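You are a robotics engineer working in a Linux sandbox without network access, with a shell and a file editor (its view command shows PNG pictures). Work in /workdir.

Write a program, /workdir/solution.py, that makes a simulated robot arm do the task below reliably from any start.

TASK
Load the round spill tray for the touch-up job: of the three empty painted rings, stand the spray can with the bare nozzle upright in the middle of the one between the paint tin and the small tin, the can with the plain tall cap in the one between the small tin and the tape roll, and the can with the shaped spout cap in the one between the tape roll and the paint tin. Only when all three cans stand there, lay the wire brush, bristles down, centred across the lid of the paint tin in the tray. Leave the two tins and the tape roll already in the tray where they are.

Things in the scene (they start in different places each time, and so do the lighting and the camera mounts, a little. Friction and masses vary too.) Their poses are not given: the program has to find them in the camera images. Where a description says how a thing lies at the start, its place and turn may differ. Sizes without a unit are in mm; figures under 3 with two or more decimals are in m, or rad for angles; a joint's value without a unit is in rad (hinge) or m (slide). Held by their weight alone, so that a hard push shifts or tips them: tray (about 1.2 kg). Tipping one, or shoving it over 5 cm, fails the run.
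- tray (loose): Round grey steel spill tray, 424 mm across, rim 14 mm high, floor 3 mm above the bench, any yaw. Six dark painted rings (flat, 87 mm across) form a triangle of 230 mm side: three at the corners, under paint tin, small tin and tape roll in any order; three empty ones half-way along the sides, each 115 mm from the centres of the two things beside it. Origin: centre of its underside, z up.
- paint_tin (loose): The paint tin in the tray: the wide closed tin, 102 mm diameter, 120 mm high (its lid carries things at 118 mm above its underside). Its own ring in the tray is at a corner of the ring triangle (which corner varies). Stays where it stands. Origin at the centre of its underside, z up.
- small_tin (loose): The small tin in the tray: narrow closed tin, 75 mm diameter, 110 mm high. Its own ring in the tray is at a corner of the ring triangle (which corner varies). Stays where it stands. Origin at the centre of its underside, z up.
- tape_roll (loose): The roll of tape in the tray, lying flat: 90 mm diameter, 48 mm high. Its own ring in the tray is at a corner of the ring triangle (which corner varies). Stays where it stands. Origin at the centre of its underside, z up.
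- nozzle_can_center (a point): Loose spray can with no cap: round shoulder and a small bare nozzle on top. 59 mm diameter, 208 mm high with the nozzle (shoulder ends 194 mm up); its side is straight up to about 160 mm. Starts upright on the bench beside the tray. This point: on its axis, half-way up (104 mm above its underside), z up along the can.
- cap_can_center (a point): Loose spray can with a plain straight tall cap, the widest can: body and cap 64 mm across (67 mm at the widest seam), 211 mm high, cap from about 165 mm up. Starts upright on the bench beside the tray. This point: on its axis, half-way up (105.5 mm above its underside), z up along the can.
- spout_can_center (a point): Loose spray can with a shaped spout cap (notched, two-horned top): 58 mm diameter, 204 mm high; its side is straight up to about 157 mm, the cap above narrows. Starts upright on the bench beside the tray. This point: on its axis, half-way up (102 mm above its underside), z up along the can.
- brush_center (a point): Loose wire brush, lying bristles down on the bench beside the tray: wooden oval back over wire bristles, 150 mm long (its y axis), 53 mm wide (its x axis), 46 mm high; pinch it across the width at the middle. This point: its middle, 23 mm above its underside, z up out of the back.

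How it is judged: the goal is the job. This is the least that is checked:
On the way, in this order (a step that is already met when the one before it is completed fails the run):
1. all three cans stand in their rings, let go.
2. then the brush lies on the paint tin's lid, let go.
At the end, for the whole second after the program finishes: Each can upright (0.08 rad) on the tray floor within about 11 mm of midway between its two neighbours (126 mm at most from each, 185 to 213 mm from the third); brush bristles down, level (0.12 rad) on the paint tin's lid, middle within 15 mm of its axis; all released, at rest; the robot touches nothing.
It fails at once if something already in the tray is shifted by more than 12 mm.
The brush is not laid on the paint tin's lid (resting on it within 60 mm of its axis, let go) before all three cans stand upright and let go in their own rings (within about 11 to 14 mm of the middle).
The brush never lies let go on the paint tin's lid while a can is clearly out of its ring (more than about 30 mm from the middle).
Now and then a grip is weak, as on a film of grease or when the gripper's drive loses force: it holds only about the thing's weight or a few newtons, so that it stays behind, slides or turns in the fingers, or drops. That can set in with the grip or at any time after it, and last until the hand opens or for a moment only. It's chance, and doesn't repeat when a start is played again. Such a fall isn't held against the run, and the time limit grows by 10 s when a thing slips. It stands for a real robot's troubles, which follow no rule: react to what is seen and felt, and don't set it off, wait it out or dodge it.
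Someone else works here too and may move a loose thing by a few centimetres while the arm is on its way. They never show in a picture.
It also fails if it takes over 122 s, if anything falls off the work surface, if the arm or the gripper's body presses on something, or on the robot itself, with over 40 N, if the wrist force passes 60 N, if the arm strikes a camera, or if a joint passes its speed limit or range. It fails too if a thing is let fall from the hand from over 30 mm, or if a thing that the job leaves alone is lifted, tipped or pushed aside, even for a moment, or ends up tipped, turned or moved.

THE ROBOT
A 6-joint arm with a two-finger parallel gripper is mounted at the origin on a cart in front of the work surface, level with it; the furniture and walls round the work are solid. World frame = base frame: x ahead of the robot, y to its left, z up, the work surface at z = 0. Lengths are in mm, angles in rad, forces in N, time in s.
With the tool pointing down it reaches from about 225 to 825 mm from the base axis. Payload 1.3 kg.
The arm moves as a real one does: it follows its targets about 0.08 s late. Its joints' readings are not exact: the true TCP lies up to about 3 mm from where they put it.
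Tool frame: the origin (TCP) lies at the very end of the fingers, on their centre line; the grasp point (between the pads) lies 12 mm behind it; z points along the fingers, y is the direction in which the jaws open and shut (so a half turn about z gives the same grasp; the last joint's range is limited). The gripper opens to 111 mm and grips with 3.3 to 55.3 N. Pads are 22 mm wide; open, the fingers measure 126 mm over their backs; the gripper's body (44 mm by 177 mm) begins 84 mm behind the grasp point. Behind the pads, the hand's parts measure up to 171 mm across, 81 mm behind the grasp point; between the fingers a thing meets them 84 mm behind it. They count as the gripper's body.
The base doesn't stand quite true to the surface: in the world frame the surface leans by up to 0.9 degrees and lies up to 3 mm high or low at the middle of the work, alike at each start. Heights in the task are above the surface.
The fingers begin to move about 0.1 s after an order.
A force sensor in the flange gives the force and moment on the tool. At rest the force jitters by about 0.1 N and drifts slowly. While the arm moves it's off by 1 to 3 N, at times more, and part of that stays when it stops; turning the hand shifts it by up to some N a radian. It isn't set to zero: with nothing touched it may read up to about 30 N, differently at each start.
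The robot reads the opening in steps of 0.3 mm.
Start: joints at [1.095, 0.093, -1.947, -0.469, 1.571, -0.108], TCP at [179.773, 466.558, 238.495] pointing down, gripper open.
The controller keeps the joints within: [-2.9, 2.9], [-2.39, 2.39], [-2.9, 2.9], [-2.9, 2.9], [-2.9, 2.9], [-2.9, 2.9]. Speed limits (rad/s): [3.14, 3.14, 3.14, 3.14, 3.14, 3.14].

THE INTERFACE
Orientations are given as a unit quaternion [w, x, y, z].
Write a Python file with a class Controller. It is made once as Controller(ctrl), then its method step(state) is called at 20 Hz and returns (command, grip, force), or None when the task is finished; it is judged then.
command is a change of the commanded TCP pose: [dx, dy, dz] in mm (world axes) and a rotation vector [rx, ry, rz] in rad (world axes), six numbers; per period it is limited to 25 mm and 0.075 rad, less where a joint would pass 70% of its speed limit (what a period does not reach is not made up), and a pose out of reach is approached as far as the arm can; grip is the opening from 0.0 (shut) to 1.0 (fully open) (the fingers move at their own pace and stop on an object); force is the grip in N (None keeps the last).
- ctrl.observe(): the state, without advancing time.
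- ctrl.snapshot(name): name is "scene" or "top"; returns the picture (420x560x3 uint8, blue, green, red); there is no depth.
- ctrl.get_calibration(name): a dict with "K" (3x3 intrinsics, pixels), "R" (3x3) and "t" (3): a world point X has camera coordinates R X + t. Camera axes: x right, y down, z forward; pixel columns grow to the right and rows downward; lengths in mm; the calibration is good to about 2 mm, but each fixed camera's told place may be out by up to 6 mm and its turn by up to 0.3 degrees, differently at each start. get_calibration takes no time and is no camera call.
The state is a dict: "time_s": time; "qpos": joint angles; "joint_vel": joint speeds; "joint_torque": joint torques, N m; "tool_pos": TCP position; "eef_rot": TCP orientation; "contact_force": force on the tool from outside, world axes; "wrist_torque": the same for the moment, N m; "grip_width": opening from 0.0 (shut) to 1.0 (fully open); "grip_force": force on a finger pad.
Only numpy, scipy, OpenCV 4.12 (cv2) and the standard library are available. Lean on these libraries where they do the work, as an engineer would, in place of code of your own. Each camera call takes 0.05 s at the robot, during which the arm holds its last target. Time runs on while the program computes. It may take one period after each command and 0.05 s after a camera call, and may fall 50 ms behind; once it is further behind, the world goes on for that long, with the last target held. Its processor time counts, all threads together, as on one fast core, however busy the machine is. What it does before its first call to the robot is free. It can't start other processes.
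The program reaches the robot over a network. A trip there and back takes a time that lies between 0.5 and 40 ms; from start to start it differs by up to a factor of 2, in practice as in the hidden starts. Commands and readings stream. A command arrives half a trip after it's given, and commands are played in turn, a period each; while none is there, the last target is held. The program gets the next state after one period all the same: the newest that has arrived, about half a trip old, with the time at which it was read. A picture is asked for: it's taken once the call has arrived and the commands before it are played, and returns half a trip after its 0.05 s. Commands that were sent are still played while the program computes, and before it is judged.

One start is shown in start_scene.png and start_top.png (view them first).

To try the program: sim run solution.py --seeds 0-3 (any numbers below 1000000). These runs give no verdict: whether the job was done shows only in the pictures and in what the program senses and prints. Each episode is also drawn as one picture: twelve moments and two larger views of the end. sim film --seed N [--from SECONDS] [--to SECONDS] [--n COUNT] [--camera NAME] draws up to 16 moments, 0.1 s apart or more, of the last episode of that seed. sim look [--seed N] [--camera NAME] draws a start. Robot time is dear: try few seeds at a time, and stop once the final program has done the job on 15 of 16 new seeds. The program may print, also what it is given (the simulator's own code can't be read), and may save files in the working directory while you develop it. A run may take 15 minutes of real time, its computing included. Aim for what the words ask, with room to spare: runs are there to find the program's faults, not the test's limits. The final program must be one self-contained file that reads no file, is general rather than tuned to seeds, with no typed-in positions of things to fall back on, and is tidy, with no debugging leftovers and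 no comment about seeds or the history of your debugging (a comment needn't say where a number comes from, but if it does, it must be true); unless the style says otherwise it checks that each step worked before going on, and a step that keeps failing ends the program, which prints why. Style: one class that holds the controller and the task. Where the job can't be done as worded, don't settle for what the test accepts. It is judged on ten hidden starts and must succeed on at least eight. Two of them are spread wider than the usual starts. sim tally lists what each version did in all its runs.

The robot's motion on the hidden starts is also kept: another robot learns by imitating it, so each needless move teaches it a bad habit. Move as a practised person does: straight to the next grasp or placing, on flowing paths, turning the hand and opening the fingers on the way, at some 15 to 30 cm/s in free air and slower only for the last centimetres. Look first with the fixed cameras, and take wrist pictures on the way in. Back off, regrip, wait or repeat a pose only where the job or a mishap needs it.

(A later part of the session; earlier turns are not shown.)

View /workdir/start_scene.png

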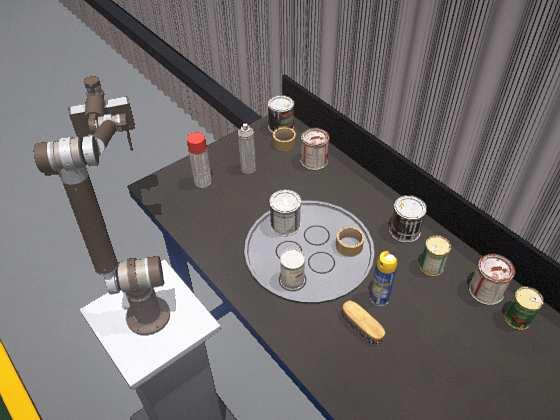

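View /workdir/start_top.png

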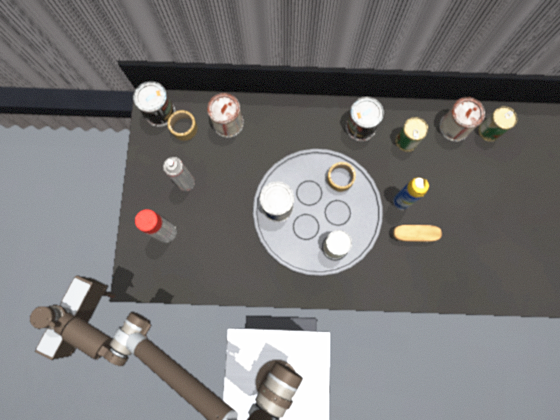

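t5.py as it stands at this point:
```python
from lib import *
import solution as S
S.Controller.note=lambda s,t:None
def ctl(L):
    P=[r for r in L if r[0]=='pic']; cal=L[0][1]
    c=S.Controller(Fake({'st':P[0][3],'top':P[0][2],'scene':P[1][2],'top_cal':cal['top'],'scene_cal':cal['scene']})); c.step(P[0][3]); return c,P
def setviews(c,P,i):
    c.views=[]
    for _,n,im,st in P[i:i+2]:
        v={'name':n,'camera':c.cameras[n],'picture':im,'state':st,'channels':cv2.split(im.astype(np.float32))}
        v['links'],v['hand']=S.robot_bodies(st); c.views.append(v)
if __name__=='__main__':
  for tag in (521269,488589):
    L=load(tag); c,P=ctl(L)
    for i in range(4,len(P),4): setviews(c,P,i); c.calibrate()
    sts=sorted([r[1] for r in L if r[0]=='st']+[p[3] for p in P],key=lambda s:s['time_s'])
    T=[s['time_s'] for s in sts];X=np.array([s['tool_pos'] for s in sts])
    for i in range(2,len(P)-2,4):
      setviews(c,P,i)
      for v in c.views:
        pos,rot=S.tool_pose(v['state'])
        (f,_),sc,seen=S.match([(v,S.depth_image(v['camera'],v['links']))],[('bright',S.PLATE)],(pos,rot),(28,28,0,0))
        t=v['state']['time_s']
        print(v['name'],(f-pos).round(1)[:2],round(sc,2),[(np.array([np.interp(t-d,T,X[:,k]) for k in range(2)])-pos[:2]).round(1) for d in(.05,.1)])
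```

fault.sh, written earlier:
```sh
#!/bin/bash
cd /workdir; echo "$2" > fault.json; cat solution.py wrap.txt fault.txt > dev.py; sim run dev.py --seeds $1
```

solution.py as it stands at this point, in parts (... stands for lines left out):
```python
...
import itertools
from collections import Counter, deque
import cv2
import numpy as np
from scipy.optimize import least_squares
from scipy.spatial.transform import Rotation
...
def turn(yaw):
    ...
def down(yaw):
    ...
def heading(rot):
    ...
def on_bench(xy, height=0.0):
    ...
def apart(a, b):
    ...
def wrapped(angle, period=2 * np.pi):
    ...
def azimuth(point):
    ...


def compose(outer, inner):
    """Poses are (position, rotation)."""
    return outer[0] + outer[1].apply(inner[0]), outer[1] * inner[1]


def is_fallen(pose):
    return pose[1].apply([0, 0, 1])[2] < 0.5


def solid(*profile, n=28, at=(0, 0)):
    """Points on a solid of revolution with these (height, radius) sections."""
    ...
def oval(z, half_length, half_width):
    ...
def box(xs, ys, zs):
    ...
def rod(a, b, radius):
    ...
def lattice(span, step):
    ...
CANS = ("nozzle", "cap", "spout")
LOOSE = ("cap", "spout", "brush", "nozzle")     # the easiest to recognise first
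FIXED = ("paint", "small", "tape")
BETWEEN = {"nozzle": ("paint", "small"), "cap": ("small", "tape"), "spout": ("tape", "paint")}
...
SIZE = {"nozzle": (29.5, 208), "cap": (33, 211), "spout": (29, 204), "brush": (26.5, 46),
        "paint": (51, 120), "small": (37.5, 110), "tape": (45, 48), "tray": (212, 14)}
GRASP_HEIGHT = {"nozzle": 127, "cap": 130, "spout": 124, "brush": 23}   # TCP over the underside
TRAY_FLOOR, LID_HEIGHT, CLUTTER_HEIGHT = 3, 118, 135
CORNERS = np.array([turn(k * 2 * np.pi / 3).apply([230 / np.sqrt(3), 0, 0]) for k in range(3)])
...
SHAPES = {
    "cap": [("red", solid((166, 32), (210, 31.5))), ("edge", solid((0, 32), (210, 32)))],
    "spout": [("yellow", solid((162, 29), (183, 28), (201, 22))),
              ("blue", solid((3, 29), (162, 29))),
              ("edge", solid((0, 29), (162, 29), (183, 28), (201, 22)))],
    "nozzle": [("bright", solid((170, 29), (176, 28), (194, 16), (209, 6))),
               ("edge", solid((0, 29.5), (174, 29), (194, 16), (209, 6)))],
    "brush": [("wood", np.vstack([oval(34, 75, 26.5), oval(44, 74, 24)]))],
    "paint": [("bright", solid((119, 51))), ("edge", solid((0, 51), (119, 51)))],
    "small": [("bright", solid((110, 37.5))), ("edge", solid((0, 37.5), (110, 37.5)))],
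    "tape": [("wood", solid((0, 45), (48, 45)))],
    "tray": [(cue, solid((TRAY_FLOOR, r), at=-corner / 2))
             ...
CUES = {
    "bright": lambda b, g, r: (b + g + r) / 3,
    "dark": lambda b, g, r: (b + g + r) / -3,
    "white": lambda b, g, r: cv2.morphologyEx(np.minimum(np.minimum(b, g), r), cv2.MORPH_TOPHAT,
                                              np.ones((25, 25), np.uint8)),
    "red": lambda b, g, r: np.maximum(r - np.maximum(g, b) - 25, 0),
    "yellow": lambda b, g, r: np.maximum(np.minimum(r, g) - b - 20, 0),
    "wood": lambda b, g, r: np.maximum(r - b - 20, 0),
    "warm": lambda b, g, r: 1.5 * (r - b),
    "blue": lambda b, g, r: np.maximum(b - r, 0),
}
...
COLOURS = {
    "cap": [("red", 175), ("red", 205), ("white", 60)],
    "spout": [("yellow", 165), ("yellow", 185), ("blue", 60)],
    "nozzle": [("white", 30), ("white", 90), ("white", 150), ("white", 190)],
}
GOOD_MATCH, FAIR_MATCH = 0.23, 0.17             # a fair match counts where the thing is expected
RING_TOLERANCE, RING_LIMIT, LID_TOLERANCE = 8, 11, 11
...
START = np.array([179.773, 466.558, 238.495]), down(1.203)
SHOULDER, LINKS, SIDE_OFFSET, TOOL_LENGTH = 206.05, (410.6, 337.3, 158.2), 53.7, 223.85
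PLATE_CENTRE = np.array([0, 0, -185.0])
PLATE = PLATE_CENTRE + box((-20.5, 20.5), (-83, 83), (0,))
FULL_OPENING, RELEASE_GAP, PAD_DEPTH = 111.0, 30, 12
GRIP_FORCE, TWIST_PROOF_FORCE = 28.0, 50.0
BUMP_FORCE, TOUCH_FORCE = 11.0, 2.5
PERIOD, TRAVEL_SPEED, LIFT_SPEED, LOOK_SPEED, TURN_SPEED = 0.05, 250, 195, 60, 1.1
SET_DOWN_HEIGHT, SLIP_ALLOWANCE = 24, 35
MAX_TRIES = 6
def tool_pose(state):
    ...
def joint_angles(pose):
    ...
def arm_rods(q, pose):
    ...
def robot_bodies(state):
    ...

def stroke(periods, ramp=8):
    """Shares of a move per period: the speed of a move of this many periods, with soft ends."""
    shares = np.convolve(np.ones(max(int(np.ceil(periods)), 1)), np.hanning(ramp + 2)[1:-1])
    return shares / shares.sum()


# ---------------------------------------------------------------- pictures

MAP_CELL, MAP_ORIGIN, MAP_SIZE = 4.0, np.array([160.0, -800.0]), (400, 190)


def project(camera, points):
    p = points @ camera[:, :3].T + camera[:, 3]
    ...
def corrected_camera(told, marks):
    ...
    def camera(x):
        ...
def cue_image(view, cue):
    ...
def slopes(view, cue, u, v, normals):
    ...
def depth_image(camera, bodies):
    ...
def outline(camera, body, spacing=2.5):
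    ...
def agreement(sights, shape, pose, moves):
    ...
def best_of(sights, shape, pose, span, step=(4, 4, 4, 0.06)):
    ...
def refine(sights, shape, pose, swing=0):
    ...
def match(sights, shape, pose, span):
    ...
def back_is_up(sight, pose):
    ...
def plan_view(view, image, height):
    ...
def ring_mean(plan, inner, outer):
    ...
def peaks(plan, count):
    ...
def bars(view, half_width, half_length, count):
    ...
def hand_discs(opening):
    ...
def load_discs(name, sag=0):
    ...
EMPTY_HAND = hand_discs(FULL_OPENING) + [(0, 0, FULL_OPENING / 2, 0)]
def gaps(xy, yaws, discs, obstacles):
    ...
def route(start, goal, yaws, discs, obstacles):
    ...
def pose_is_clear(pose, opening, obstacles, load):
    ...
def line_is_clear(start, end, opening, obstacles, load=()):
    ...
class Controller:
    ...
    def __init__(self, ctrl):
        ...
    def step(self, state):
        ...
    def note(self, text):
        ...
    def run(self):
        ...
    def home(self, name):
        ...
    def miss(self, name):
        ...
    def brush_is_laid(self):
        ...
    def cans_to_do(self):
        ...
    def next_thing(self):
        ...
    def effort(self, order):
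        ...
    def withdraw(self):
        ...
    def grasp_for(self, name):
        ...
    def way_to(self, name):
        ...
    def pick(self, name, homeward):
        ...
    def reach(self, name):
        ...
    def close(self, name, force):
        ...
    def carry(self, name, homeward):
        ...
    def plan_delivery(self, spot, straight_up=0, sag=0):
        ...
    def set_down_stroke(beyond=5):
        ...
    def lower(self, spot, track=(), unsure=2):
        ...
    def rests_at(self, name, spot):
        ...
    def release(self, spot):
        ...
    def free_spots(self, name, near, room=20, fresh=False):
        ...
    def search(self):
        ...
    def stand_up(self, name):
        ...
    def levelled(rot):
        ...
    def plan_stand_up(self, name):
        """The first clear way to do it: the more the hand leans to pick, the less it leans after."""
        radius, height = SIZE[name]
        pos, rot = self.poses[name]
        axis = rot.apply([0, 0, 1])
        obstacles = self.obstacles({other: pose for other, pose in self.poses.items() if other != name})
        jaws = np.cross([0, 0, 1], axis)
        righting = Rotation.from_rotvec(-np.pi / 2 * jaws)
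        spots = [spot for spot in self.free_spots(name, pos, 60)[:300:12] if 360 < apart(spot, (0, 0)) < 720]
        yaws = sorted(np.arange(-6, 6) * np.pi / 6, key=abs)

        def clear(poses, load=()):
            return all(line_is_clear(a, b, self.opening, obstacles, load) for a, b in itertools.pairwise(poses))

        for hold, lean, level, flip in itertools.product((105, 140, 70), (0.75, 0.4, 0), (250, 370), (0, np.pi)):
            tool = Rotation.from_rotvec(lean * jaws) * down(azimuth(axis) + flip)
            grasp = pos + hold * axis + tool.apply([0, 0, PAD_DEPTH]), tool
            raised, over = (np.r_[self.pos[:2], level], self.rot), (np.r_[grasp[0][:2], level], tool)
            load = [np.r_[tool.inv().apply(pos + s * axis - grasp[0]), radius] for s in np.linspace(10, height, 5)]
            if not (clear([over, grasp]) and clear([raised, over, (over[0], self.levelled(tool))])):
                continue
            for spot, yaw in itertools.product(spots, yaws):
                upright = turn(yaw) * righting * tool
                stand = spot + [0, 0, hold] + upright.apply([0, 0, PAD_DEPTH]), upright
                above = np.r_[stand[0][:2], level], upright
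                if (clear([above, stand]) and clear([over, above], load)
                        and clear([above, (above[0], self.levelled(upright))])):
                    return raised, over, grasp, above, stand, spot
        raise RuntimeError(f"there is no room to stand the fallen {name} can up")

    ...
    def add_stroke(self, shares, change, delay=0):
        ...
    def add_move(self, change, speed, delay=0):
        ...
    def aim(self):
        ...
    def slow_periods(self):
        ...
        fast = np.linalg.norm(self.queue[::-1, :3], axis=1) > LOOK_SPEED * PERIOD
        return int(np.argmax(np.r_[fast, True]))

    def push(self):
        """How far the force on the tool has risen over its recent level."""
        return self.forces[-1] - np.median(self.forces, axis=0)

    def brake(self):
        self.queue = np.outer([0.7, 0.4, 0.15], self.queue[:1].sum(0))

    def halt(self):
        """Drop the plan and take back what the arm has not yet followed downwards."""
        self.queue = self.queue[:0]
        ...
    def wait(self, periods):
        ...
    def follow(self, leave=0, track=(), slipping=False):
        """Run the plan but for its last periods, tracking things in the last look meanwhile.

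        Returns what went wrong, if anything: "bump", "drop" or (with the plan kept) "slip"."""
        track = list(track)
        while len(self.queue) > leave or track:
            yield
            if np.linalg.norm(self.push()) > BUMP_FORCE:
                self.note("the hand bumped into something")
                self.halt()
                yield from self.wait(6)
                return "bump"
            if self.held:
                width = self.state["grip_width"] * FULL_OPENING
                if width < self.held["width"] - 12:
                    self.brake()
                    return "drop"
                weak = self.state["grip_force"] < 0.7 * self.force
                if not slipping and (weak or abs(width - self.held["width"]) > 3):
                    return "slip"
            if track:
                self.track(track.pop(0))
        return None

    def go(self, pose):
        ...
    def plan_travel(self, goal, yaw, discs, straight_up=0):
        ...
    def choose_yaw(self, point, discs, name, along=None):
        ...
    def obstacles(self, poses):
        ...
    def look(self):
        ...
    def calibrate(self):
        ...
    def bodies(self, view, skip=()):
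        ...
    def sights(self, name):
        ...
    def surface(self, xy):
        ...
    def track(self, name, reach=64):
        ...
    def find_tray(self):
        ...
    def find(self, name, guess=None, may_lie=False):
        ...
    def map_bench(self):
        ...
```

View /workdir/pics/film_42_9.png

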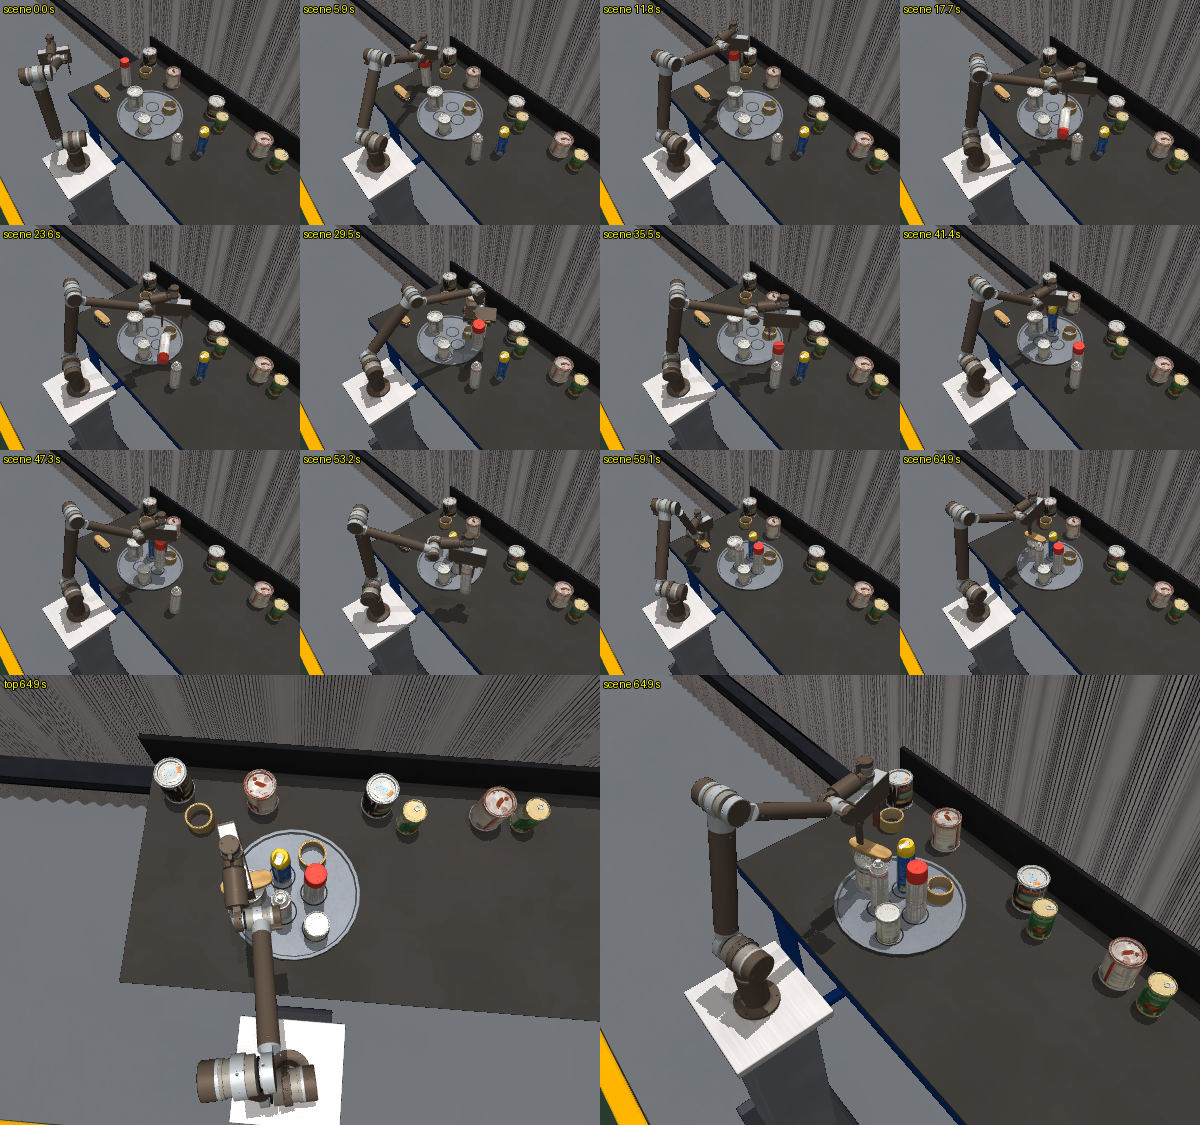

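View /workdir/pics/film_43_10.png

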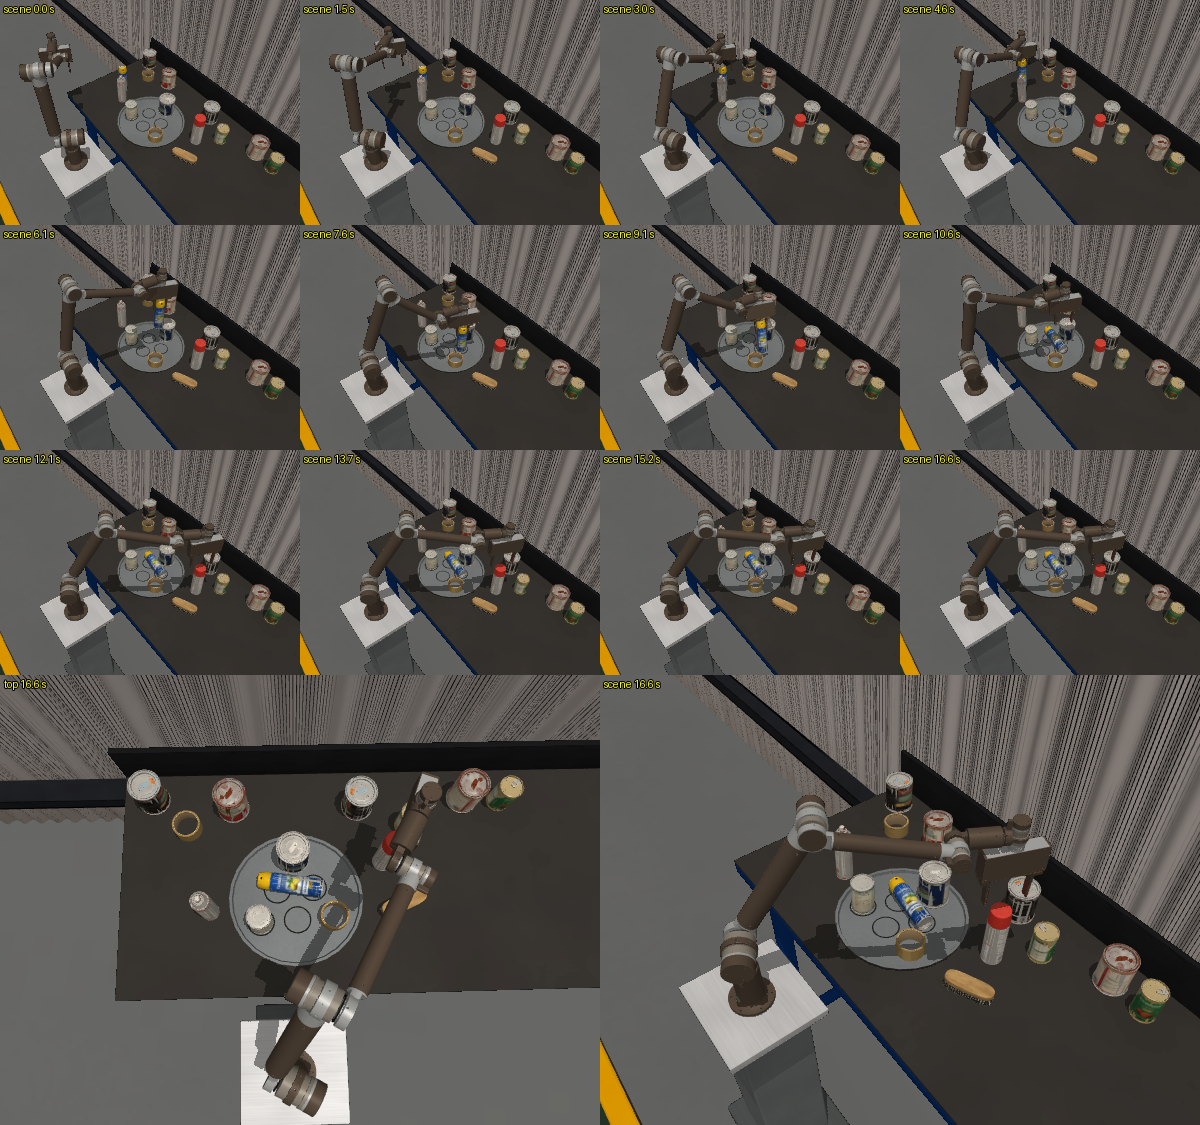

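```bash
cd /workdir; sed -i 's/for hold, lean, level, flip in itertools.product((105, 140, 70), (0.75, 0.4, 0), (250, 370), (0, np.pi)):/holds, leans = (105, 135, 75, 165, 50), (0.75, 0.4, 0)\n        for hold, lean, level, flip in itertools.product(holds, leans, (250, 370), (0, np.pi)):/' solution.py; cat > t7.py <<'E'
from t5 import *
import time
L=load(506785);c,P=ctl(L); setviews(c,P,len(P)-2); c.poses.pop('spout'); print(c.find('spout',None,True))
last=[r for r in L if r[0]=='st'][-1]; c.pos,c.rot=S.tool_pose(last[1]); c.rot=c.levelled(c.rot); c.opening=88
def tr():
    t=time.time()
    try: r=c.plan_stand_up('spout'); return 1,time.time()-t,r[2][0].round(),r[2][1].apply([0,0,1]).round(1),r[3][0].round()
    except RuntimeError: return 0,time.time()-t
print(c.poses['spout'][0],tr())
rng=np.random.default_rng(0); R={0:[],1:[]}
c.pos=np.array([450,100,255.]);c.rot=S.down(0)
while min(map(len,R.values()))<20:
    m=np.r_[rng.uniform(330,700),rng.uniform(-450,400)]; rot=S.turn(rng.uniform(0,6.28))*S.Rotation.from_rotvec([0,np.pi/2,0])
    c.poses['spout']=(c.surface(m)+[0,0,29]-rot.apply([0,0,102]),rot)
    o=c.obstacles({k:v for k,v in c.poses.items() if k not in('spout','tray')}); me=c.obstacles({'spout':c.poses['spout']})[-6:]
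    k=int(S.apart(m,c.poses['tray'][0])<212)
    if len(R[k])>=20 or (np.linalg.norm(me[:,None,:2]-o[:,:2],axis=2)-o[:,2]-29).min()<2: continue
    R[k].append(tr()[:2])
for k in R: print('in tray' if k else 'bench',np.mean(R[k],0),np.max(R[k],0))
E
python3 t7.py
```

```text
True
[545.21169663 -97.2789736   29.046     ] (1, 0.05590510368347168, array([570.,  58.,  20.]), array([-0.1, -0.7, -0.7]), array([601., 269., 250.]))
bench [0.85       0.08876312] [1.         0.28430653]
in tray [0.85       0.08294964] [1.         0.28949571]
```

```bash
cd /workdir; ./fault.sh 10 '{"1":["ringtopple",-1],"3":["topple",-0.5],"5":["topple",0.5]}'; awk 'length>118' solution.py; wc -l solution.py; sed -n '/^class Controller/,/# -* motion/p' solution.py
```

```text
seed 10: ran (42.84 s, 1.53 s of it while the program computed)
  peaks (forces smoothed over 0.04 s; joint_speed as a share of its limit): {'wrist_N': 5.31, 'joint_speed': 0.33}
  printed:
    log 506785
    FAULT ringtopple spout
     13.2 s: looking for: spout
     15.1 s: standing the fallen spout can up
    FAULT topple cap
     39.3 s: looking for: cap
     41.2 s: standing the fallen cap can up
     41.2 s: Stopped: there is no room to stand the fallen cap can up.
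seed 10 drawn, picture: /workdir/pics/film_44_10.png
1 run
1096 solution.py
class Controller:
    """The task runs as a generator that yields once per control period."""

    def __init__(self, ctrl):
        self.ctrl = ctrl
        self.state = ctrl.observe()
        self.told = {name: ctrl.get_calibration(name) for name in ("top", "scene")}
        self.marks = {name: [] for name in self.told}
        self.cameras = {name: corrected_camera(told, []) for name, told in self.told.items()}
        self.views = []                     # the last look
        self.poses = {}                     # name -> (middle of the underside, rotation)
        self.seen_in = {}                   # name -> sights of it since it last moved
        self.lost = set()                   # things that are not where they should be
        self.corner = {}                    # name -> corner of the ring triangle
        self.clutter = np.zeros((0, 4))     # unknown things, as obstacles
        self.bench_spots = []               # places known to be on the bench
        self.pos, self.rot = START          # the commanded TCP pose
        self.queue = np.zeros((0, 6))       # its planned changes, a row per period
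        self.opening, self.force = FULL_OPENING, GRIP_FORCE
        self.forces = deque(maxlen=12)
        self.held = None                    # the thing in the hand
        self.task = self.run()

    def step(self, state):
        self.state = state
        self.forces.append(np.array(state["contact_force"]))
        try:
            next(self.task)
        except StopIteration:
            self.note("Done. Off the middle: " + ", ".join(f"{n} {self.miss(n):.1f} mm" for n in LOOSE))
            return None
        except RuntimeError as reason:
            self.note(f"Stopped: {reason}.")
            return None
        command = self.queue[:1].sum(0)
        self.queue = self.queue[1:]
        self.pos = self.pos + command[:3]
        self.rot = Rotation.from_rotvec(command[3:]) * self.rot
        return command, self.opening / FULL_OPENING, self.force

    def note(self, text):
        print(f"{self.state['time_s']:5.1f} s: {text}")

    # ------------------------------------------------------------ the job

    def run(self):
        self.look()
        self.calibrate()
        self.find_tray()
        self.lost = {name for name in LOOSE if not self.find(name)}
        yield from self.search()
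        self.map_bench()
        tries = Counter()
        while name := self.next_thing():
            tries[name] += 1
            if tries[name] > MAX_TRIES:
                raise RuntimeError(f"the {name} is not in place after {MAX_TRIES} tries")
            homeward = name != "brush" or not self.cans_to_do()
            if is_fallen(self.poses[name]):
                yield from self.stand_up(name)
            elif (yield from self.pick(name, homeward)):
                yield from self.carry(name, homeward)
                if name == "brush" and self.brush_is_laid() and not self.lost:
                    yield from self.withdraw()
            yield from self.search()

    def home(self, name):
        """Where the middle of a thing's underside belongs."""
        if name == "brush":
            return on_bench(self.poses["paint"][0], TRAY_FLOOR + LID_HEIGHT)
        pos, rot = self.poses["tray"]
        middle = np.mean([CORNERS[self.corner[other]] for other in BETWEEN[name]], axis=0)
        return on_bench(pos + rot.apply(middle), TRAY_FLOOR)

    def miss(self, name):
        return apart(self.poses[name][0], self.home(name))

    def brush_is_laid(self):
        return "brush" in self.poses and np.linalg.norm(self.poses["brush"][0] - self.home("brush")) < 60

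    def cans_to_do(self):
        """Once the brush is in hand or laid, only a can that is plainly off is loaded again."""
        limit = RING_LIMIT if "brush" not in self.poses or self.brush_is_laid() else RING_TOLERANCE
        return [name for name in CANS
                if name in self.lost or is_fallen(self.poses[name]) or self.miss(name) > limit]

    def next_thing(self):
        cans = self.cans_to_do()
        if not cans:
            return None if self.brush_is_laid() and self.miss("brush") < LID_TOLERANCE else "brush"
        if self.brush_is_laid():
            return "brush"
        fallen = [name for name in cans if is_fallen(self.poses[name])]
        return (fallen or min(itertools.permutations(cans), key=self.effort))[0]

    def effort(self, order):
        """The length of the moves that load the cans in this order, with no can in another's way."""
        poses, here, total = dict(self.poses), self.pos, 0
        for name in order:
            start, goal = poses.pop(name)[0], self.home(name)
            hang = [0, 0, GRASP_HEIGHT[name]]
            total += apart(here, start) + 1e4 * any(apart(goal, pose[0]) < 80 for other, pose in poses.items()
                                                    if other in CANS)
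            total += route(start + hang, goal + hang, (0, 0), load_discs(name)[-1:], self.obstacles(poses))[0]
            poses[name], here = (goal, turn(0)), goal
        return total + apart(here, poses["brush"][0])

    def withdraw(self):
        """Lift the hand off the brush and check the whole tray."""
        self.add_move([0, 0, 70], LIFT_SPEED)
        yield from self.follow()
        self.look()
        for name in LOOSE:
            self.track(name)

    # ------------------------------------------------------------ picking

    def grasp_for(self, name):
        pos, rot = self.poses[name]
        point = pos + [0, 0, GRASP_HEIGHT[name]]
        along = heading(rot) if name == "brush" else None
        return point, self.choose_yaw(point, hand_discs(FULL_OPENING), name, along)

    def way_to(self, name):
        """From the hand's aim to the grasp on a thing: the shift, and the twist if it needs one."""
        pos, rot = self.aim()
        thing, attitude = self.poses[name]
        twist = wrapped(heading(attitude) - heading(rot), np.pi) if name == "brush" else 0
        return np.r_[thing + [0, 0, GRASP_HEIGHT[name]] - pos, 0, 0, twist]

    def pick(self, name, homeward):
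        """Take hold of a thing; False if that has to be planned again."""
        if np.linalg.norm(self.way_to(name)[:3]) > 35 and not (yield from self.reach(name)):
            return False
        for _ in range(3):
            self.look()
            self.calibrate()
            self.track(name)
            if name == "brush" and homeward:
                self.lost.update(can for can in CANS if not self.seen_in[can])
                if self.cans_to_do():
                    return False
            way = self.way_to(name)
            sideways = abs(self.rot.inv().apply(way[:3])[1]) + SIZE[name][0]
            if self.lost or sideways > FULL_OPENING / 2 or np.linalg.norm(way[:2]) > 50:
                self.add_move([0, 0, 40], LIFT_SPEED)
                return False
            if np.linalg.norm(way[:3]) < 6.5 and abs(way[5]) < 0.12:
                return (yield from self.close(name, GRIP_FORCE))
            self.opening = FULL_OPENING
            self.add_move(way, LIFT_SPEED / 2)
            if (yield from self.follow()):
                return False
        return False

    def reach(self, name):
        """Bring the open fingers round a thing, looking again from just above it."""
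        point, yaw = self.grasp_for(name)
        hover = SIZE[name][1] - GRASP_HEIGHT[name] + 23
        self.plan_travel(point + [0, 0, hover], yaw, EMPTY_HAND)
        if (yield from self.follow(leave=max(len(self.queue) - 6, 0))):
            return False
        self.opening = FULL_OPENING
        if (yield from self.follow(leave=self.slow_periods())):
            return False
        self.look()
        self.track(name)
        if name in self.lost:
            return False
        way = self.way_to(name)
        far = np.linalg.norm(way[:2]) + 60 * abs(way[5]) > 12
        if far:
            self.note(f"the {name} has moved")
            point, yaw = self.grasp_for(name)
            self.plan_travel(point + [0, 0, hover], yaw, EMPTY_HAND)
        else:
            self.add_move(way * [1, 1, 0, 0, 0, 1], TRAVEL_SPEED)
        self.add_move(self.way_to(name) * [0, 0, 1, 0, 0, 0], LIFT_SPEED, max(len(self.queue) - 4, 0) * far)
        others = ["tray"] + [other for other in LOOSE if other != name]
        return not (yield from self.follow(track=others))

    def close(self, name, force):
        """Close the fingers; True once they press on something as wide as the thing."""
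        self.opening, self.force = 0, force
        width = FULL_OPENING
        for period in range(24):
            yield
            before, width = width, self.state["grip_width"] * FULL_OPENING
            if period > 3 and before - width < 2.5 and self.state["grip_force"] > 0.2:
                break
        if not -8 < width - 2 * SIZE[name][0] < 5:
            self.note(f"the fingers closed to {width:.0f} mm on the {name}")
            self.opening = FULL_OPENING
            self.lost.add(name)
            yield from self.wait(6)
            return False
        pos, rot = tool_pose(self.state)
        if np.linalg.norm(pos - self.pos) > 6:
            self.pos = pos
        origin, attitude = self.poses.pop(name)
        self.held = {"name": name, "origin": origin, "width": width,
                     "pose": (rot.inv().apply(origin - pos) * [1, 0, 1], rot.inv() * attitude)}
        return True

    # ------------------------------------------------------------ carrying

    def carry(self, name, homeward):
        """Carry the held thing to its place, or to the bench; set it down early if it slips."""
        spot = self.home(name) if homeward else self.free_spots(name, self.pos)[0]
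        # Straight up until the fingers are past its top: a thing that stays behind stays standing.
        self.plan_delivery(spot, SIZE[name][1] - GRASP_HEIGHT[name] - 5)
        final = len(self.set_down_stroke()) - 3
        trouble = yield from self.follow(leave=final)
        checks = []
        if trouble == "slip":
            self.note(f"the {name} slips in the fingers")
            self.brake()
            refuge = self.free_spots(name, self.aim()[0])[0]
            if apart(self.pos, refuge) + 30 < apart(self.pos, spot):
                spot, homeward = refuge, False
            self.plan_delivery(spot, sag=SLIP_ALLOWANCE)
            trouble = yield from self.follow(leave=final, slipping=True)
        elif homeward and not trouble:
            self.look()
            self.track("tray")
            if name == "brush":
                self.track("paint", 12)
                checks = CANS
            shift, spot = self.home(name) - spot, self.home(name)
            self.add_move(shift, LIFT_SPEED)
        for _ in range(3):
            trouble = trouble or (yield from self.lower(spot, checks))
            if trouble == "drop":
                self.note(f"the {name} was dropped")
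                self.lost.add(name)
            elif (trouble and not self.rests_at(name, spot)) or (name == "brush" and homeward and self.cans_to_do()):
                self.note(f"the {name} can't be set down here")
                spot, homeward, checks = self.free_spots(name, self.pos, fresh=True)[0], False, []
                self.plan_delivery(spot, 40, SLIP_ALLOWANCE)
                trouble = yield from self.follow(leave=final, slipping=True)
                continue
            return (yield from self.release(spot))
        raise RuntimeError(f"the {name} can't be set down")

    def plan_delivery(self, spot, straight_up=0, sag=0):
        """Plan the way down onto a spot, for a load that may hang lower than it was gripped."""
        name = self.held["name"]
        yaw = self.choose_yaw(spot + [0, 0, GRASP_HEIGHT[name]], load_discs(name), name)
        over = spot - down(yaw).apply(self.held["pose"][0]) + [0, 0, SET_DOWN_HEIGHT]
        extra = np.clip(self.aim()[0][2] - over[2], 0, sag)
        self.plan_travel(over + [0, 0, extra], yaw, load_discs(name, sag), straight_up)
        self.add_move([0, 0, -extra], LIFT_SPEED / 2, max(len(self.queue) - 5, 0))
        self.add_stroke(self.set_down_stroke(), [0, 0, -1], max(len(self.queue) - 4, 0))

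    @staticmethod
    def set_down_stroke(beyond=5):
        """Millimetres per period for the last stretch: slow, then creeping past the surface."""
        creep = np.ones(3 + beyond)
        slow = np.convolve(np.r_[np.full(6, (SET_DOWN_HEIGHT - 3) / 6), creep], stroke(1, 4))
        return slow[:-1]

    def lower(self, spot, track=(), unsure=2):
        """Run the last stretch until the load touches; "bump" if that is well above the surface."""
        track = list(track)
        while len(self.queue):
            yield
            height = compose(tool_pose(self.state), self.held["pose"])[0][2] - spot[2]
            push = self.push()[2]
            if push > 0.65 * BUMP_FORCE and height > unsure + 6:
                self.halt()
                return "bump"
            if height < -unsure or push > TOUCH_FORCE and height < unsure + 2:
                break
            if track:
                self.track(track.pop())
        self.halt()
        for name in track:
            self.track(name)
        return None

    def rests_at(self, name, spot):
        """Whether the held thing is seen on the surface at this spot, though it touched early."""
        standing = spot, self.rot * self.held["pose"][1]
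        self.look()
        return apart(self.pos, spot) < 15 and match(
            self.sights(name), SHAPES[name], standing, (8, 8, 0, 0))[1] > FAIR_MATCH

    def release(self, spot):
        name = self.held["name"]
        self.poses[name], self.seen_in[name] = (spot, self.rot * self.held["pose"][1]), []
        self.opening, self.held = 2 * SIZE[name][0] + RELEASE_GAP, None
        yield
        self.look()
        self.calibrate()
        for _ in range(30):
            if self.state["grip_width"] * FULL_OPENING > 2 * SIZE[name][0] + 5:
                return
            yield
        raise RuntimeError("the fingers don't open")

    def free_spots(self, name, near, room=20, fresh=False):
        """Places on the bench with room for a thing, the nearest first."""
        spots = np.array(self.bench_spots)
        half_length = 75 if name == "brush" else SIZE[name][0]
        others = self.obstacles({other: pose for other, pose in self.poses.items() if other != name})
        gap = gaps(spots, np.zeros(len(spots)), [(0, 0, half_length, 0)], others)[0].min((1, 2))
        choices = [(apart(spot, near) + 20 * max(room - g, 0), spot) for spot, g in zip(spots, gap)]
        if self.held and not fresh and apart(self.held["origin"], self.poses["tray"][0]) > SIZE["tray"][0]:
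            choices.append((apart(self.held["origin"], near) - 20, self.held["origin"]))
        return [spot for _, spot in sorted(choices, key=lambda choice: choice[0])]

    # ------------------------------------------------------------ after a fall

    def search(self):
        """Find the lost things again, moving the arm aside if they can't be seen from here."""
        if not self.lost:
            return
        self.note("looking for: " + ", ".join(sorted(self.lost)))
        self.opening = FULL_OPENING
        yield from self.go((np.r_[self.aim()[0][:2], max(self.pos[2], 255)], self.aim()[1]))
        swings = [0, 0.7, -0.7, 1.4] if self.pos[1] < 0 else [0, -0.7, 0.7, -1.4]
        first = azimuth(self.pos)
        for swing in swings:
            if swing:
                aside = turn(np.clip(first - swing, -1.2, 1.2)).apply([430, 0, 270])
                self.plan_travel(aside, azimuth(aside), EMPTY_HAND)
                yield from self.follow()
            for _ in range(8):
                yield from self.wait(5)
                before = dict(self.poses)
                self.look()
                for name in ["tray"] + [name for name in LOOSE if name not in self.lost]:
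                    self.track(name)
                guesses = {name: self.poses.pop(name, None) for name in LOOSE if name in self.lost}
                self.lost = {name for name, guess in guesses.items() if not self.find(name, guess, True)}
                if self.lost:
                    break
                if all(name in before and apart(before[name][0], self.poses[name][0]) < 6 for name in LOOSE):
                    return
        raise RuntimeError("not found at rest in a pose fit to pick: " + ", ".join(sorted(self.lost or LOOSE)))

    def stand_up(self, name):
        """Pinch a fallen can round its middle, turn it upright in the air and stand it on the bench."""
        self.note(f"standing the fallen {name} can up")
        self.opening = 2 * SIZE[name][0] + RELEASE_GAP
        raised, over, grasp, above, stand, spot = self.plan_stand_up(name)
        before = self.poses[name][0]
        for pose in (raised, over):
            yield from self.go(pose)
        self.look()
        self.track(name)
        if (not self.lost and apart(before, self.poses[name][0]) < 8 and not (yield from self.go(grasp))
                and (yield from self.close(name, TWIST_PROOF_FORCE))):
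            for pose in (over, above, (stand[0] + [0, 0, SET_DOWN_HEIGHT + 6], stand[1])):
                if trouble := (yield from self.go(pose)):
                    break
            else:
                self.add_stroke(self.set_down_stroke(20), [0, 0, -1])
                trouble = yield from self.lower(spot, unsure=10)
            self.held["pose"] = np.zeros(3), self.rot.inv()
            yield from self.release(spot)
            if trouble:
                self.lost.add(name)
        yield from self.go((np.r_[self.pos[:2], over[0][2]], self.rot))
        yield from self.go((self.pos, self.levelled(self.rot)))

    @staticmethod
    def levelled(rot):
        return Rotation.align_vectors([[0, 0, -1]], [rot.apply([0, 0, 1])])[0] * rot

    def plan_stand_up(self, name):
        """The first clear way to do it: the more the hand leans to pick, the less it leans after."""
        radius, height = SIZE[name]
        pos, rot = self.poses[name]
        axis = rot.apply([0, 0, 1])
        obstacles = self.obstacles({other: pose for other, pose in self.poses.items() if other != name})
        jaws = np.cross([0, 0, 1], axis)
        righting = Rotation.from_rotvec(-np.pi / 2 * jaws)
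        spots = [spot for spot in self.free_spots(name, pos, 60)[:300:12] if 360 < apart(spot, (0, 0)) < 720]
        yaws = sorted(np.arange(-6, 6) * np.pi / 6, key=abs)

        def clear(poses, load=()):
            return all(line_is_clear(a, b, self.opening, obstacles, load) for a, b in itertools.pairwise(poses))

        holds, leans = (105, 135, 75, 165, 50), (0.75, 0.4, 0)
        for hold, lean, level, flip in itertools.product(holds, leans, (250, 370), (0, np.pi)):
            tool = Rotation.from_rotvec(lean * jaws) * down(azimuth(axis) + flip)
            grasp = pos + hold * axis + tool.apply([0, 0, PAD_DEPTH]), tool
            raised, over = (np.r_[self.pos[:2], level], self.rot), (np.r_[grasp[0][:2], level], tool)
            load = [np.r_[tool.inv().apply(pos + s * axis - grasp[0]), radius] for s in np.linspace(10, height, 5)]
            if not (clear([over, grasp]) and clear([raised, over, (over[0], self.levelled(tool))])):
                continue
            for spot, yaw in itertools.product(spots, yaws):
                upright = turn(yaw) * righting * tool
                stand = spot + [0, 0, hold] + upright.apply([0, 0, PAD_DEPTH]), upright
                above = np.r_[stand[0][:2], level], upright
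                if (clear([above, stand]) and clear([over, above], load)
                        and clear([above, (above[0], self.levelled(upright))])):
                    return raised, over, grasp, above, stand, spot
        raise RuntimeError(f"there is no room to stand the fallen {name} can up")

    # ------------------------------------------------------------ motion
```

View /workdir/pics/film_44_10.png

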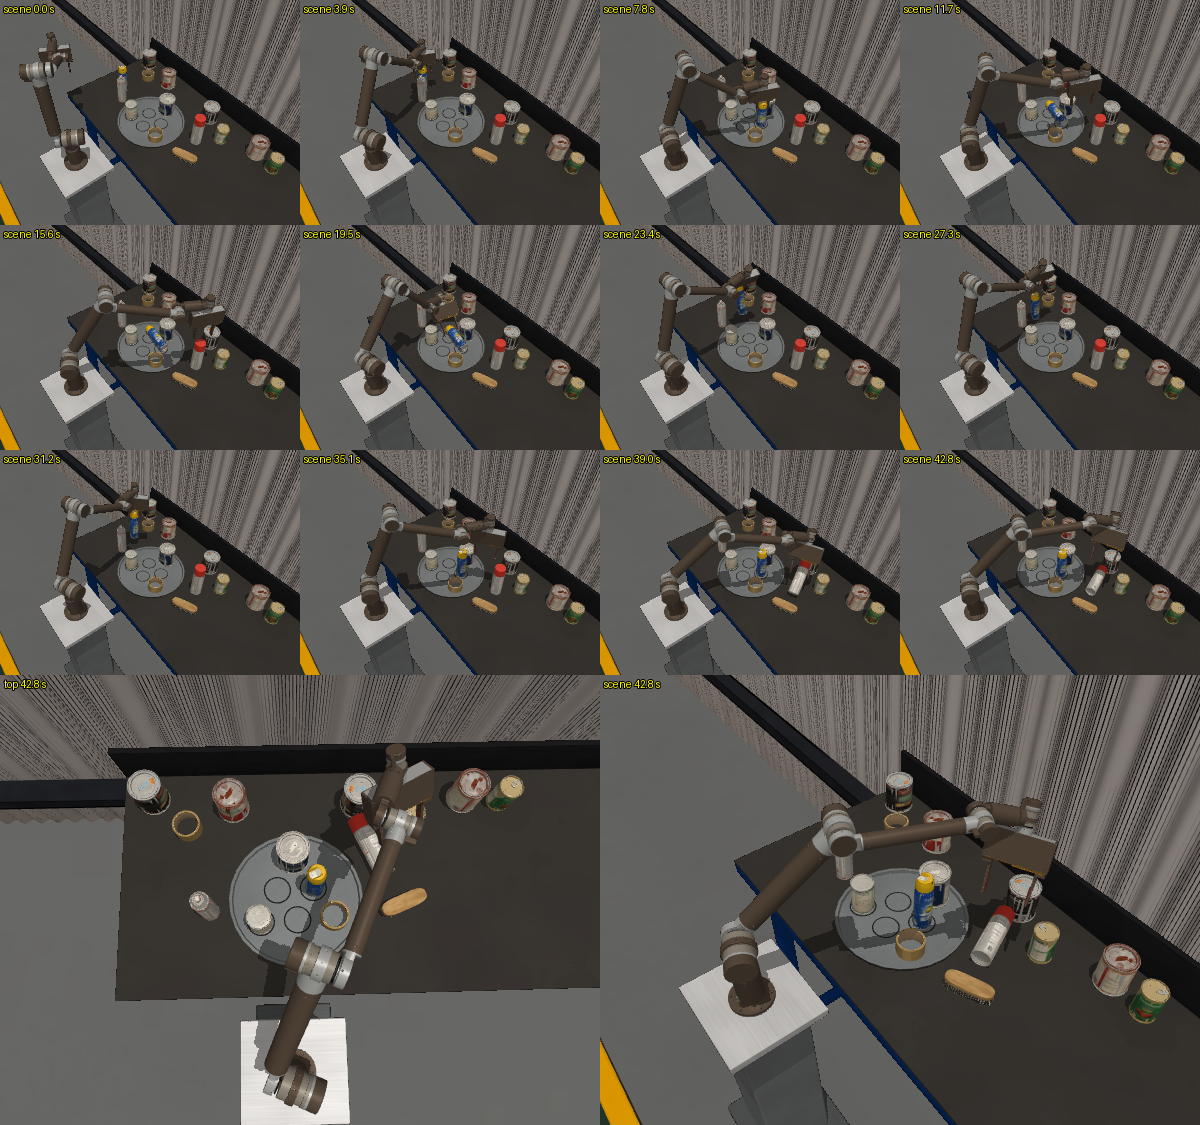

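```bash
cd /workdir; python3 - <<'E'
s=open('solution.py').read()
def rep(a,b):
    global s
    assert a in s,a
    s=s.replace(a,b)
def cut(a,b,new):
    global s
    i=s.index(a); j=s.index(b,i) if b else len(s); s=s[:i]+new+s[j:]
cut("    @staticmethod\n    def set_down_stroke","    def lower(","")
cut("    @staticmethod\n    def levelled","    def plan_stand_up","")
s=s.replace("self.set_down_stroke(","set_down_stroke(").replace("self.levelled(","levelled(")
rep('''def is_fallen''','''def levelled(rot):
    """The nearest attitude with the tool pointing down."""
    return Rotation.align_vectors([[0, 0, -1]], [rot.apply([0, 0, 1])])[0] * rot


def is_fallen''')
rep('''# ---------------------------------------------------------------- pictures''','''def set_down_stroke(beyond=5):
    """Millimetres per period for the last stretch: slow, then creeping on past the surface."""
    return np.convolve(np.r_[np.full(6, (SET_DOWN_HEIGHT - 3) / 6), np.ones(3 + beyond)], stroke(1, 4))[:-1]


# ---------------------------------------------------------------- pictures''')
cut("        raised, over, grasp, above, stand, spot = self.plan","    def plan_stand_up",'''        over, grasp, above, stand, spot = self.plan_stand_up(name)
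        before = self.poses[name][0]
        self.plan_travel(over[0], heading(levelled(over[1])), EMPTY_HAND)
        if (yield from self.follow()):
            return
        yield from self.go(over)
        self.look()
        self.track(name)
        if (not self.lost and apart(before, self.poses[name][0]) < 8 and not (yield from self.go(grasp))
                and (yield from self.close(name, TWIST_PROOF_FORCE))):
            trouble = (yield from self.go(over)) or (yield from self.go(above))
            if trouble == "bump":
                raise RuntimeError(f"the {name} can is caught on something")
            trouble = trouble or (yield from self.go((stand[0] + [0, 0, SET_DOWN_HEIGHT + 6], stand[1])))
            if not trouble:
                self.add_stroke(set_down_stroke(20), [0, 0, -1])
                trouble = yield from self.lower(spot, unsure=10)
            yield from self.release((spot, turn(0)))
            if trouble:
                self.lost.add(name)
        yield from self.go((np.r_[self.pos[:2], over[0][2]], self.rot))
        yield from self.go((self.pos, levelled(self.rot)))

''')
rep("raised, over = (np.r_[self.pos[:2], level], self.rot), (np.r_[grasp[0][:2], level], tool)","over = np.r_[grasp[0][:2], level], tool")
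rep("clear([over, grasp]) and clear([raised, over, (over[0], levelled(tool))])","clear([(over[0], levelled(tool)), over, grasp]) and clear([over, (over[0], levelled(tool))])")
rep("return raised, over,","return over,")
rep('''    def release(self, spot):
        name = self.held["name"]
        self.poses[name], self.seen_in[name] = (spot, self.rot * self.held["pose"][1]), []''','''    def release(self, pose):
        """Open the fingers, leaving the held thing at this pose until it is seen again."""
        name = self.held["name"]
        self.poses[name], self.seen_in[name] = pose, []''')
rep("return (yield from self.release(spot))",'return (yield from self.release((spot, self.rot * self.held["pose"][1])))')
rep("self.plan_delivery(spot, SIZE[name][1] - GRASP_HEIGHT[name] - 5)","self.plan_delivery(spot, SIZE[name][1] - GRASP_HEIGHT[name])")
cut('''        if not -8 < width''','''        pos, rot = tool_pose(self.state)
        if np.linalg''','''        fits = -8 < width - 2 * SIZE[name][0] < 5
        if not fits or self.grip_is_weak(2):
            self.note(f"poor grip on the {name}: {width:.0f} mm, {self.state['grip_force']:.0f} N")
            self.opening = 2 * SIZE[name][0] + RELEASE_GAP
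            if not fits:
                self.lost.add(name)
            yield from self.wait(7)
            return False
'''.replace("self.grip_is_weak(2)","self.grip_is_weak()"))
rep('''                weak = self.state["grip_force"] < 0.7 * self.force
                if not slipping and (weak or''','''                if not slipping and (self.grip_is_weak() or''')
rep('''    def brake(self):''','''    def grip_is_weak(self):
        return self.state["grip_force"] < 0.7 * self.force

    def brake(self):''')
rep('''            if period > 3 and before - width < 2.5 and self.state["grip_force"] > 0.2:
                break
''','''            stopped = period > 3 and before - width < (0.5 if self.grip_is_weak() else 2.5)
            if stopped and self.state["grip_force"] > 0.2:
                break
''')
rep('''True once they press on something as wide as the thing."""''','''True once they press firmly on something as wide as the thing."""''')
rep('''        if np.linalg.norm(pos - self.pos) > 6:
''','''        if np.linalg.norm(pos - self.pos) > 6:      # commands that the arm couldn't follow are lost
''')
rep("if height < -unsure or push > TOUCH_FORCE and height < unsure + 2:","if height < -unsure or (push > TOUCH_FORCE and height < unsure + 2):")
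rep('''        if (yield from self.follow(leave=max(len(self.queue) - 6, 0))):
            return False
        self.opening = FULL_OPENING''','''        if (yield from self.follow(leave=max(len(self.queue) - 6, 0))):
            return False
        self.opening = FULL_OPENING     # only now, with the fingers above the tins''')
open('solution.py','w').write(s)
E
grep -n "^def \|^    def \|^class" solution.py | awk '{print $2,$3}' | cut -d'(' -f1 | sort | uniq -d; python3 -m pyflakes solution.py 2>&1 | head; sed -i "s/s.release(s.held\['origin'\])/s.release((s.held['origin'],turn(0)))/; s/s.levelled/levelled/; s/out=spot-/out=spot[0]-/; s/s.lost.add(name); yield from s.wait(10); return/s.lost.add(name); yield from s.wait(10); yield from s.go((s.pos+[0,0,100],levelled(s.rot))); return/" fault.txt; ./fault.sh 0 '{"1":["topple",0.5]}'; sed -n 1,135p solution.py
```

```text
seed 0: ran (53.83 s, 0.86 s of it while the program computed)
  peaks (forces smoothed over 0.04 s; joint_speed as a share of its limit): {'wrist_N': 12.52, 'joint_speed': 0.54}
  printed:
    log 521269
    FAULT topple nozzle
      6.9 s: looking for: nozzle
      8.3 s: standing the fallen nozzle can up
     23.2 s: the nozzle slips in the fingers
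     52.4 s: Done. Off the middle: cap 1.5 mm, spout 4.4 mm, brush 3.5 mm, nozzle 2.1 mm
seed 0 drawn, picture: /workdir/pics/film_45_0.png
1 run
"""Load the spill tray: three spray cans into their rings, then the brush onto the paint tin.

Things are found by matching their projected outlines to the edges in both fixed cameras.
The cameras are corrected against the white plate on the back of the hand. Motion is a sum of
overlapping smooth strokes (lift, traverse, descend), so a late look can bend the path.
"""
import itertools
from collections import Counter, deque

import cv2
import numpy as np
from scipy.optimize import least_squares
from scipy.spatial.transform import Rotation

cv2.setNumThreads(1)

# ---------------------------------------------------------------- geometry


def turn(yaw):
    return Rotation.from_rotvec([0, 0, yaw])


def down(yaw):
    """The tool pointing down with its x axis at this heading."""
    return turn(yaw) * Rotation.from_rotvec([np.pi, 0, 0])


def heading(rot):
    return azimuth(rot.apply([1, 0, 0]))


def on_bench(xy, height=0.0):
    """The point at this height over the bench, which leans a little in the base frame."""
    return np.array([xy[0], xy[1], height - 3 + 0.005 * (xy[0] - 550) - 0.003 * xy[1]])


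def apart(a, b):
    return np.hypot(a[0] - b[0], a[1] - b[1])


def wrapped(angle, period=2 * np.pi):
    return (angle + period / 2) % period - period / 2


def azimuth(point):
    return np.arctan2(point[1], point[0])


def compose(outer, inner):
    """Poses are (position, rotation)."""
    return outer[0] + outer[1].apply(inner[0]), outer[1] * inner[1]


def levelled(rot):
    """The nearest attitude with the tool pointing down."""
    return Rotation.align_vectors([[0, 0, -1]], [rot.apply([0, 0, 1])])[0] * rot


def is_fallen(pose):
    return pose[1].apply([0, 0, 1])[2] < 0.5


def solid(*profile, n=28, at=(0, 0)):
    """Points on a solid of revolution with these (height, radius) sections."""
    a = np.linspace(0, 2 * np.pi, n, endpoint=False)
    return np.vstack([np.c_[at[0] + r * np.cos(a), at[1] + r * np.sin(a), np.full(n, z)]
                      for z, r in profile])


def oval(z, half_length, half_width):
    a = np.linspace(0, np.pi, 14)
    end = np.c_[half_length - half_width + half_width * np.sin(a), half_width * np.cos(a)]
    return np.c_[np.vstack([end, -end]), np.full(28, z)]


def box(xs, ys, zs):
    return np.array(list(itertools.product(xs, ys, zs)), float)


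def rod(a, b, radius):
    length = np.linalg.norm(b - a)
    axis = (b - a) / length
    across = np.linalg.svd(axis[None])[2][1:]
    return a + solid((0, radius), (length, radius), n=10) @ np.vstack([across, axis])


def lattice(span, step):
    axes = [np.arange(-round(a / b), round(a / b) + 1) * b for a, b in zip(span, step)]
    return np.stack(np.meshgrid(*axes), -1).reshape(-1, len(span))


# ---------------------------------------------------------------- the things

CANS = ("nozzle", "cap", "spout")
LOOSE = ("cap", "spout", "brush", "nozzle")     # the easiest to recognise first
FIXED = ("paint", "small", "tape")
BETWEEN = {"nozzle": ("paint", "small"), "cap": ("small", "tape"), "spout": ("tape", "paint")}
# Radius (the brush: half its width) and height.
SIZE = {"nozzle": (29.5, 208), "cap": (33, 211), "spout": (29, 204), "brush": (26.5, 46),
        "paint": (51, 120), "small": (37.5, 110), "tape": (45, 48), "tray": (212, 14)}
GRASP_HEIGHT = {"nozzle": 127, "cap": 130, "spout": 124, "brush": 23}   # TCP over the underside
TRAY_FLOOR, LID_HEIGHT, CLUTTER_HEIGHT = 3, 118, 135
CORNERS = np.array([turn(k * 2 * np.pi / 3).apply([230 / np.sqrt(3), 0, 0]) for k in range(3)])

# Each shape is a list of convex bodies, each with the cue that rises inwards over its outline
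# ("edge": any change of brightness or colour). The last body is the whole thing.
SHAPES = {
    "cap": [("red", solid((166, 32), (210, 31.5))), ("edge", solid((0, 32), (210, 32)))],
    "spout": [("yellow", solid((162, 29), (183, 28), (201, 22))),
              ("blue", solid((3, 29), (162, 29))),
              ("edge", solid((0, 29), (162, 29), (183, 28), (201, 22)))],
    "nozzle": [("bright", solid((170, 29), (176, 28), (194, 16), (209, 6))),
               ("edge", solid((0, 29.5), (174, 29), (194, 16), (209, 6)))],
    "brush": [("wood", np.vstack([oval(34, 75, 26.5), oval(44, 74, 24)]))],
    "paint": [("bright", solid((119, 51))), ("edge", solid((0, 51), (119, 51)))],
    "small": [("bright", solid((110, 37.5))), ("edge", solid((0, 37.5), (110, 37.5)))],
    "tape": [("wood", solid((0, 45), (48, 45)))],
    "tray": [(cue, solid((TRAY_FLOOR, r), at=-corner / 2))
             for corner in CORNERS for cue, r in (("dark", 45), ("bright", 38.5))
             ] + [("bright", solid((14, 212), n=72))],
}
CUES = {
    "bright": lambda b, g, r: (b + g + r) / 3,
    "dark": lambda b, g, r: (b + g + r) / -3,
    "white": lambda b, g, r: cv2.morphologyEx(np.minimum(np.minimum(b, g), r), cv2.MORPH_TOPHAT,
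                                              np.ones((25, 25), np.uint8)),
    "red": lambda b, g, r: np.maximum(r - np.maximum(g, b) - 25, 0),
    "yellow": lambda b, g, r: np.maximum(np.minimum(r, g) - b - 20, 0),
    "wood": lambda b, g, r: np.maximum(r - b - 20, 0),
    "warm": lambda b, g, r: 1.5 * (r - b),
    "blue": lambda b, g, r: np.maximum(b - r, 0),
}
# Colours met up a standing can's axis, as (cue, height): they say where to try its outline.
COLOURS = {
```

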